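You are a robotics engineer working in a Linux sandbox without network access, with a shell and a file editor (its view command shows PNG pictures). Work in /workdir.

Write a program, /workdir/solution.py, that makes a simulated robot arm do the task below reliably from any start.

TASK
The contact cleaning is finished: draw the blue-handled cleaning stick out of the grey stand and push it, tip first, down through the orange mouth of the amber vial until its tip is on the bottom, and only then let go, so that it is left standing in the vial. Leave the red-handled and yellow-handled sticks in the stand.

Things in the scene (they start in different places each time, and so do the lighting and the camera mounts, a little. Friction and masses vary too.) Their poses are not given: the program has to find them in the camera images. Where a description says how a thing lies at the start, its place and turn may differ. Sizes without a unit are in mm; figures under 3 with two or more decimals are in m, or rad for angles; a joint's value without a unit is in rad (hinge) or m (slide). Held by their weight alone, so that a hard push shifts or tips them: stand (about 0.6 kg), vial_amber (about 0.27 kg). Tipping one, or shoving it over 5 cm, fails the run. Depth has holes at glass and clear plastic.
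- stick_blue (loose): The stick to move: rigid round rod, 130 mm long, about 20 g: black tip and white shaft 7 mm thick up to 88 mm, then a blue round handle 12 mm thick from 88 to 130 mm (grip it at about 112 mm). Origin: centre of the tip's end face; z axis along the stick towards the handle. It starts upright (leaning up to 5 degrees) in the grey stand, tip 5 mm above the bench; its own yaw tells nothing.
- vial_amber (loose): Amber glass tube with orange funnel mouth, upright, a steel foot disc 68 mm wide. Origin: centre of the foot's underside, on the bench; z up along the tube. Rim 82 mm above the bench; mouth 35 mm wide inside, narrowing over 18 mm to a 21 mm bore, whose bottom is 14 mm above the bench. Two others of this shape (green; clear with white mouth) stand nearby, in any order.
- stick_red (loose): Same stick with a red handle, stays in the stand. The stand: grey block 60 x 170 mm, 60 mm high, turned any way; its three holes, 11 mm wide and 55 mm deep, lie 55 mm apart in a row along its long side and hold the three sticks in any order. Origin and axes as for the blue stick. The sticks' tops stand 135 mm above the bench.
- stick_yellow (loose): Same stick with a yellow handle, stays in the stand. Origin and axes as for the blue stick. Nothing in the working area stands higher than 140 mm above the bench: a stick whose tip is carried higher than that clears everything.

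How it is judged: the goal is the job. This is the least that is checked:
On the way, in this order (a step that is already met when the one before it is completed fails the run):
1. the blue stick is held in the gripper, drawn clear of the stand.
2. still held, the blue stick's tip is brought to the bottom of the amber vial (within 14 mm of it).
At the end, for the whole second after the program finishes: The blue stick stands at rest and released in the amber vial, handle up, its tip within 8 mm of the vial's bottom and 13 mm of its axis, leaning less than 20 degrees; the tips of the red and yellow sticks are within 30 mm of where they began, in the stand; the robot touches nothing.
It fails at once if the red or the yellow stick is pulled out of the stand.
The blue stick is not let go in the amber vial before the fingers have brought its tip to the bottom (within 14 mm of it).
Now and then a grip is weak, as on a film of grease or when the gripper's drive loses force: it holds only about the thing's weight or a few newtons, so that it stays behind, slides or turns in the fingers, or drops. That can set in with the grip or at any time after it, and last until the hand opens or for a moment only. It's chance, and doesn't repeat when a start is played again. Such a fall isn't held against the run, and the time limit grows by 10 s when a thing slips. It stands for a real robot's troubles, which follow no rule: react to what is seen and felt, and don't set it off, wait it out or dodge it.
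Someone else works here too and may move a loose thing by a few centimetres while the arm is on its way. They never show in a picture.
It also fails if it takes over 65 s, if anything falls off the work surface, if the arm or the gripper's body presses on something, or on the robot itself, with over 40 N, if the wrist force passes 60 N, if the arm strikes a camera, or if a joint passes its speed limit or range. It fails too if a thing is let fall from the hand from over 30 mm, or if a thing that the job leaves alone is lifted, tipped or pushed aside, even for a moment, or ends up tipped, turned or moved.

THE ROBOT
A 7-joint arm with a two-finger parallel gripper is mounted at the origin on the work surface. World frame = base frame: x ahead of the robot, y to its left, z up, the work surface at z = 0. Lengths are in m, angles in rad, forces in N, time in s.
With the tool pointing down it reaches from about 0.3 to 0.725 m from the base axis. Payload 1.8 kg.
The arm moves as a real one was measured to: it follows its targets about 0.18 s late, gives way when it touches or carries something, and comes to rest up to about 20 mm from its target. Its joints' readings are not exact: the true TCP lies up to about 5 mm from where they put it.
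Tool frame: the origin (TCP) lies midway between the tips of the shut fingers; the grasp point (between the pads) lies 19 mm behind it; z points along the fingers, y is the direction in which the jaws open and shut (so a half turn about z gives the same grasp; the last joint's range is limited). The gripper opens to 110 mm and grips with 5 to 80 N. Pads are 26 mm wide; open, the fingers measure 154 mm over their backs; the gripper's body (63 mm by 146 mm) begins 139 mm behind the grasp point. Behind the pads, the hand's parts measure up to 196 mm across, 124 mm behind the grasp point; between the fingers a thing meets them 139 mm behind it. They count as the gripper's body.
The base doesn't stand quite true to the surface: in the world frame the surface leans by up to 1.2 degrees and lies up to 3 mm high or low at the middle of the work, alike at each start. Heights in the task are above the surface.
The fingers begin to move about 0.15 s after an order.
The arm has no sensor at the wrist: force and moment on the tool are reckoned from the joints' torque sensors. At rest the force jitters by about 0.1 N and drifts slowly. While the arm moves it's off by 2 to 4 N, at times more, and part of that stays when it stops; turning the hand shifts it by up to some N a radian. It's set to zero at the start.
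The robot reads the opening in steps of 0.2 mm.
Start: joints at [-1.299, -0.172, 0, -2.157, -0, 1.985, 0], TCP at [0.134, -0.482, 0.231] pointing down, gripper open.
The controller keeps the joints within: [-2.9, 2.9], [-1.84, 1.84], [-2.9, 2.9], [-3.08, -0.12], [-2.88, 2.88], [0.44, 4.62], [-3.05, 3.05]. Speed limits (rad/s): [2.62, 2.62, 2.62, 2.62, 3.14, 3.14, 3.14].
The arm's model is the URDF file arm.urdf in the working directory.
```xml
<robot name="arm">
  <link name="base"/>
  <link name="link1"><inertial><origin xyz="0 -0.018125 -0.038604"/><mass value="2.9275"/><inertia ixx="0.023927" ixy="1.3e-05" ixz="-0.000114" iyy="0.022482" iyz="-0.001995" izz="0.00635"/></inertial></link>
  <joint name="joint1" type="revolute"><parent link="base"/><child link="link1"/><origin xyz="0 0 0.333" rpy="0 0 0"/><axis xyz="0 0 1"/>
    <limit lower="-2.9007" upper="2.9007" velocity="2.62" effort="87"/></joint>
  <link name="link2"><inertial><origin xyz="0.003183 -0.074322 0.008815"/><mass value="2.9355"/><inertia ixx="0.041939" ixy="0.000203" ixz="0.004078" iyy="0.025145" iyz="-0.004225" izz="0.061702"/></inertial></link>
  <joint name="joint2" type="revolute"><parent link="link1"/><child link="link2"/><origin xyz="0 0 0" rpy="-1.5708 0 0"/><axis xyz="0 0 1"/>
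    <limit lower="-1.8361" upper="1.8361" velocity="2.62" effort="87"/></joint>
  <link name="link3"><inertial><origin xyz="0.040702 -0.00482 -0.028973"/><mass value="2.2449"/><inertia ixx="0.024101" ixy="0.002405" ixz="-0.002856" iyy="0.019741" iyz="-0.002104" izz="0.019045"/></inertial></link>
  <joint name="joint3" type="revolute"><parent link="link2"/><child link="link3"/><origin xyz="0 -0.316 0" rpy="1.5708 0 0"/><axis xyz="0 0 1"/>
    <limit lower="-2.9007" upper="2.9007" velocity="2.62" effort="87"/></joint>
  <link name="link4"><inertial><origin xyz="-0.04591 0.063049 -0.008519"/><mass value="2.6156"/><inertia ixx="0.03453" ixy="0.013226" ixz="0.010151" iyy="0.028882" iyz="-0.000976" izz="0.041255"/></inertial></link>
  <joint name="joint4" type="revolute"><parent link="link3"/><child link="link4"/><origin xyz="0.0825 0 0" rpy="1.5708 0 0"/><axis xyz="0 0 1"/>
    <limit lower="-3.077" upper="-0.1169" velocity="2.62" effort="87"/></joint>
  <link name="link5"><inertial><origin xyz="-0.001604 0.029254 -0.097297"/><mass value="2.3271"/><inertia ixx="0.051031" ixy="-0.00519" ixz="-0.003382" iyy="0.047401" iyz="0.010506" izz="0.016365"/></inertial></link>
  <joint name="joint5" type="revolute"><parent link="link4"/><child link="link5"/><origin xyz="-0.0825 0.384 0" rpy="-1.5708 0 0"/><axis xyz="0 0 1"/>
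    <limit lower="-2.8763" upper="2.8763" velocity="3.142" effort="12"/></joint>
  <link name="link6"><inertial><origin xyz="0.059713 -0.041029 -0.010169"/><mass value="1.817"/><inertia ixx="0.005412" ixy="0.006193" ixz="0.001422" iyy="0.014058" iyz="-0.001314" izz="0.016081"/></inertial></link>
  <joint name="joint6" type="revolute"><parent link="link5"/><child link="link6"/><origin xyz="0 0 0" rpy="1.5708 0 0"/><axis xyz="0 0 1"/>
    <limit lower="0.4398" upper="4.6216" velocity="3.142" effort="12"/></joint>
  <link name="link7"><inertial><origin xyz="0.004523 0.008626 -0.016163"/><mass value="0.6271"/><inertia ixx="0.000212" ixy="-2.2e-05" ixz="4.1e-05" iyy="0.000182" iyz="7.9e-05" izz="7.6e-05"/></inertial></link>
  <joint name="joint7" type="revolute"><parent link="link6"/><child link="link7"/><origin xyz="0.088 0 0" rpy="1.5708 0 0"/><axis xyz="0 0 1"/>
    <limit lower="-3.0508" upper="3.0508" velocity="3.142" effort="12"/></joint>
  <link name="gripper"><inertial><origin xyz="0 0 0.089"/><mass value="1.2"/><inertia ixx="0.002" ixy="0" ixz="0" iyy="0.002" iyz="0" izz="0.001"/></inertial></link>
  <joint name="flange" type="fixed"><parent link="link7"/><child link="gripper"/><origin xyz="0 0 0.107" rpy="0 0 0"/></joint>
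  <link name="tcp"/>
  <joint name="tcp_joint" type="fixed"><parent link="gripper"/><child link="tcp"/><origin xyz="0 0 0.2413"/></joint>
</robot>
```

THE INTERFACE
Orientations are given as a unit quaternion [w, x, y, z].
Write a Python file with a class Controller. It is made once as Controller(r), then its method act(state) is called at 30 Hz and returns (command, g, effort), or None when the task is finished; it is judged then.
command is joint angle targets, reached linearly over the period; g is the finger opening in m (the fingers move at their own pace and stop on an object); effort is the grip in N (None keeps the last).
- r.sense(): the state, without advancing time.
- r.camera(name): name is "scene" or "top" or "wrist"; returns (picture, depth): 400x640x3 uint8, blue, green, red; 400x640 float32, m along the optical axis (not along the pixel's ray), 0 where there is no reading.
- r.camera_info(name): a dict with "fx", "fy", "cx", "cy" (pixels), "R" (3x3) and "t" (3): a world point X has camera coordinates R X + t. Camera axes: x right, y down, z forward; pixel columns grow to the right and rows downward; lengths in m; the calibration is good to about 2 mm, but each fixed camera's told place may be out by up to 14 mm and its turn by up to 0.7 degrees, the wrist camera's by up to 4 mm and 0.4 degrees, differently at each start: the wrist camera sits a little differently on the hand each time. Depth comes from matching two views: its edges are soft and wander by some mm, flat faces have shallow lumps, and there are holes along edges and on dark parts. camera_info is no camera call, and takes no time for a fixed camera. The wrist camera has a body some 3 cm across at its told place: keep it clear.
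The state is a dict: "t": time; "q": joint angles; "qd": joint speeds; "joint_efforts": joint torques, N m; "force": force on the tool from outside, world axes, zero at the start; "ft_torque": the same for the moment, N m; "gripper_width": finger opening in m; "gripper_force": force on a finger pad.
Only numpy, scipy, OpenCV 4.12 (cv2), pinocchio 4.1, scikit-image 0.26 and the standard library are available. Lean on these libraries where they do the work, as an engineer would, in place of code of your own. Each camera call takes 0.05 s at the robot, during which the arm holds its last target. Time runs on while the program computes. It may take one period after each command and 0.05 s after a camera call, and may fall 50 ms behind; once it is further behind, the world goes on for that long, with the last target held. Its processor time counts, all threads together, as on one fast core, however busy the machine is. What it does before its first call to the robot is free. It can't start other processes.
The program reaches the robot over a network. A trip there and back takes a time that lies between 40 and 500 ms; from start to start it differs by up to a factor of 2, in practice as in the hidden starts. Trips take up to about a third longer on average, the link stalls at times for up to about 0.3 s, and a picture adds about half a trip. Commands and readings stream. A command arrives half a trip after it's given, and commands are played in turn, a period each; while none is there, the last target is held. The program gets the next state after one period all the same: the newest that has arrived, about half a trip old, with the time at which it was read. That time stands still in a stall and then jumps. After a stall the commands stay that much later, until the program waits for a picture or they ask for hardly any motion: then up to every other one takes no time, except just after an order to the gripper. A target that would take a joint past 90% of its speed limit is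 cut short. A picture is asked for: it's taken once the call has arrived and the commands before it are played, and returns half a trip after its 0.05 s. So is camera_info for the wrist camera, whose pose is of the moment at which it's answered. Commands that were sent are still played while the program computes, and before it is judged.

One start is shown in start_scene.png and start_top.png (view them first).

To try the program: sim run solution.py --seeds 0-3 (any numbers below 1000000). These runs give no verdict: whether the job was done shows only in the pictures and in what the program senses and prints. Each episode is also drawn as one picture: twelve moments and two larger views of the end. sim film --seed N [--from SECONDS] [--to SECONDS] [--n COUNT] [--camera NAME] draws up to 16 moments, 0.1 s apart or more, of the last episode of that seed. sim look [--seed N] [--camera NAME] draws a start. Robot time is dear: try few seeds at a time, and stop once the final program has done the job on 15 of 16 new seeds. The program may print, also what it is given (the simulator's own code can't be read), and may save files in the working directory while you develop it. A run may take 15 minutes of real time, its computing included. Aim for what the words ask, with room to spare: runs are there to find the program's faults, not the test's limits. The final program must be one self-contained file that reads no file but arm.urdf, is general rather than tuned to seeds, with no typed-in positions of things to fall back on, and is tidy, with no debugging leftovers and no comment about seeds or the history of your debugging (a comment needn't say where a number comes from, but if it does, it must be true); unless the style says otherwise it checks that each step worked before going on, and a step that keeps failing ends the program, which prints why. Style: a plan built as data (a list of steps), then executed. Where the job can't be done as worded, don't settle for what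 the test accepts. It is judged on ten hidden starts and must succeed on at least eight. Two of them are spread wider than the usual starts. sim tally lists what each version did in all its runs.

```bash
cd /workdir; ls -la; sim --help; nproc; python3 -V
```

View /workdir/start_scene.png

View /workdir/start_top.png

```text
total 728
drwxr-xr-x  3 agent agent   4096 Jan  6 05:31 .
drwxr-xr-x 23 root  root    4096 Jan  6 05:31 ..
-rw-r--r--  1 agent agent   3548 Jan  1  1970 arm.urdf
drwxr-xr-x  2 agent agent   4096 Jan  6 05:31 pics
-rw-r--r--  1 agent agent 386453 Jan  1  1970 start_scene.png
-rw-r--r--  1 agent agent 338490 Jan  1  1970 start_top.png
usage: sim [-h] {run,look,film,tally} ...

positional arguments:
  {run,look,film,tally}

options:
  -h, --help            show this help message and exit
4
Python 3.13.15
```

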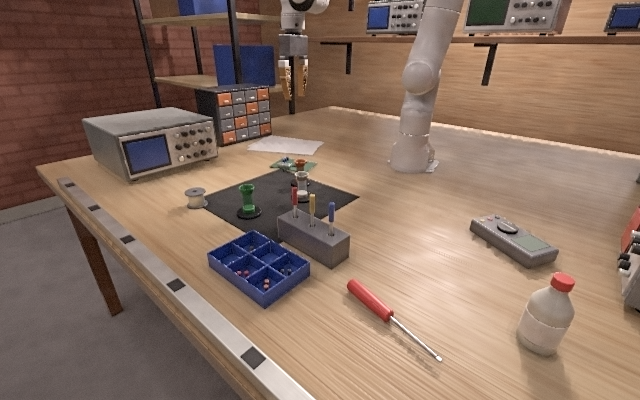

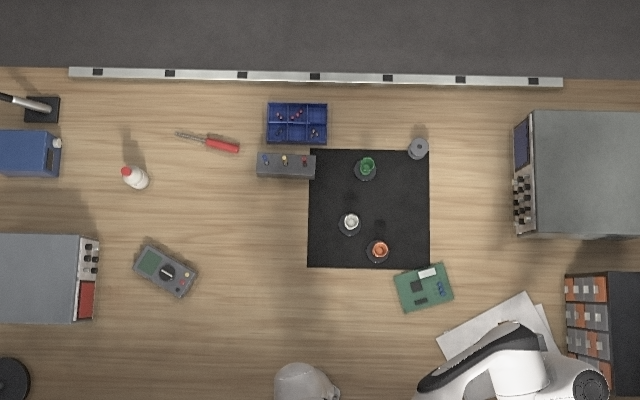

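```bash
cd /workdir; for c in run look film tally; do sim $c --help; done; cat arm.urdf | tail -8; ls pics; for s in 1 2 3 4 5 6; do sim look --seed $s --camera top; done; sim look --seed 1 --camera wrist
```

```text
usage: sim run [-h] [--seeds SEEDS] [--film] program

positional arguments:
  program

options:
  -h, --help     show this help message and exit
  --seeds SEEDS
  --film
usage: sim look [-h] [--seed SEED] [--camera CAMERA]

options:
  -h, --help       show this help message and exit
  --seed SEED
  --camera CAMERA
usage: sim film [-h] [--seed SEED] [--from START] [--to STOP] [--n N]
                [--camera CAMERA]

options:
  -h, --help       show this help message and exit
  --seed SEED
  --from START
  --to STOP
  --n N
  --camera CAMERA
usage: sim tally [-h] [program]

positional arguments:
  program

options:
  -h, --help  show this help message and exit
  <link name="link7"><inertial><origin xyz="0.004523 0.008626 -0.016163"/><mass value="0.6271"/><inertia ixx="0.000212" ixy="-2.2e-05" ixz="4.1e-05" iyy="0.000182" iyz="7.9e-05" izz="7.6e-05"/></inertial></link>
  <joint name="joint7" type="revolute"><parent link="link6"/><child link="link7"/><origin xyz="0.088 0 0" rpy="1.5708 0 0"/><axis xyz="0 0 1"/>
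    <limit lower="-3.0508" upper="3.0508" velocity="3.142" effort="12"/></joint>
  <link name="gripper"><inertial><origin xyz="0 0 0.089"/><mass value="1.2"/><inertia ixx="0.002" ixy="0" ixz="0" iyy="0.002" iyz="0" izz="0.001"/></inertial></link>
  <joint name="flange" type="fixed"><parent link="link7"/><child link="gripper"/><origin xyz="0 0 0.107" rpy="0 0 0"/></joint>
  <link name="tcp"/>
  <joint name="tcp_joint" type="fixed"><parent link="gripper"/><child link="tcp"/><origin xyz="0 0 0.2413"/></joint>
</robot>picture: /workdir/pics/look_1.png
picture: /workdir/pics/look_2.png
picture: /workdir/pics/look_3.png
picture: /workdir/pics/look_4.png
picture: /workdir/pics/look_5.png
picture: /workdir/pics/look_6.png
picture: /workdir/pics/look_7.png
```

```bash
cd /workdir; python3 -c "
import cv2,numpy as np
ims=[cv2.imread(f'pics/look_{i}.png') for i in range(1,7)]
print([i.shape for i in ims])
cv2.imwrite('m.png',np.vstack([np.hstack(ims[i:i+2]) for i in (0,2,4)]))"
```

View /workdir/m.png

View /workdir/pics/look_7.png

```text
[(400, 640, 3), (400, 640, 3), (400, 640, 3), (400, 640, 3), (400, 640, 3), (400, 640, 3)]
```

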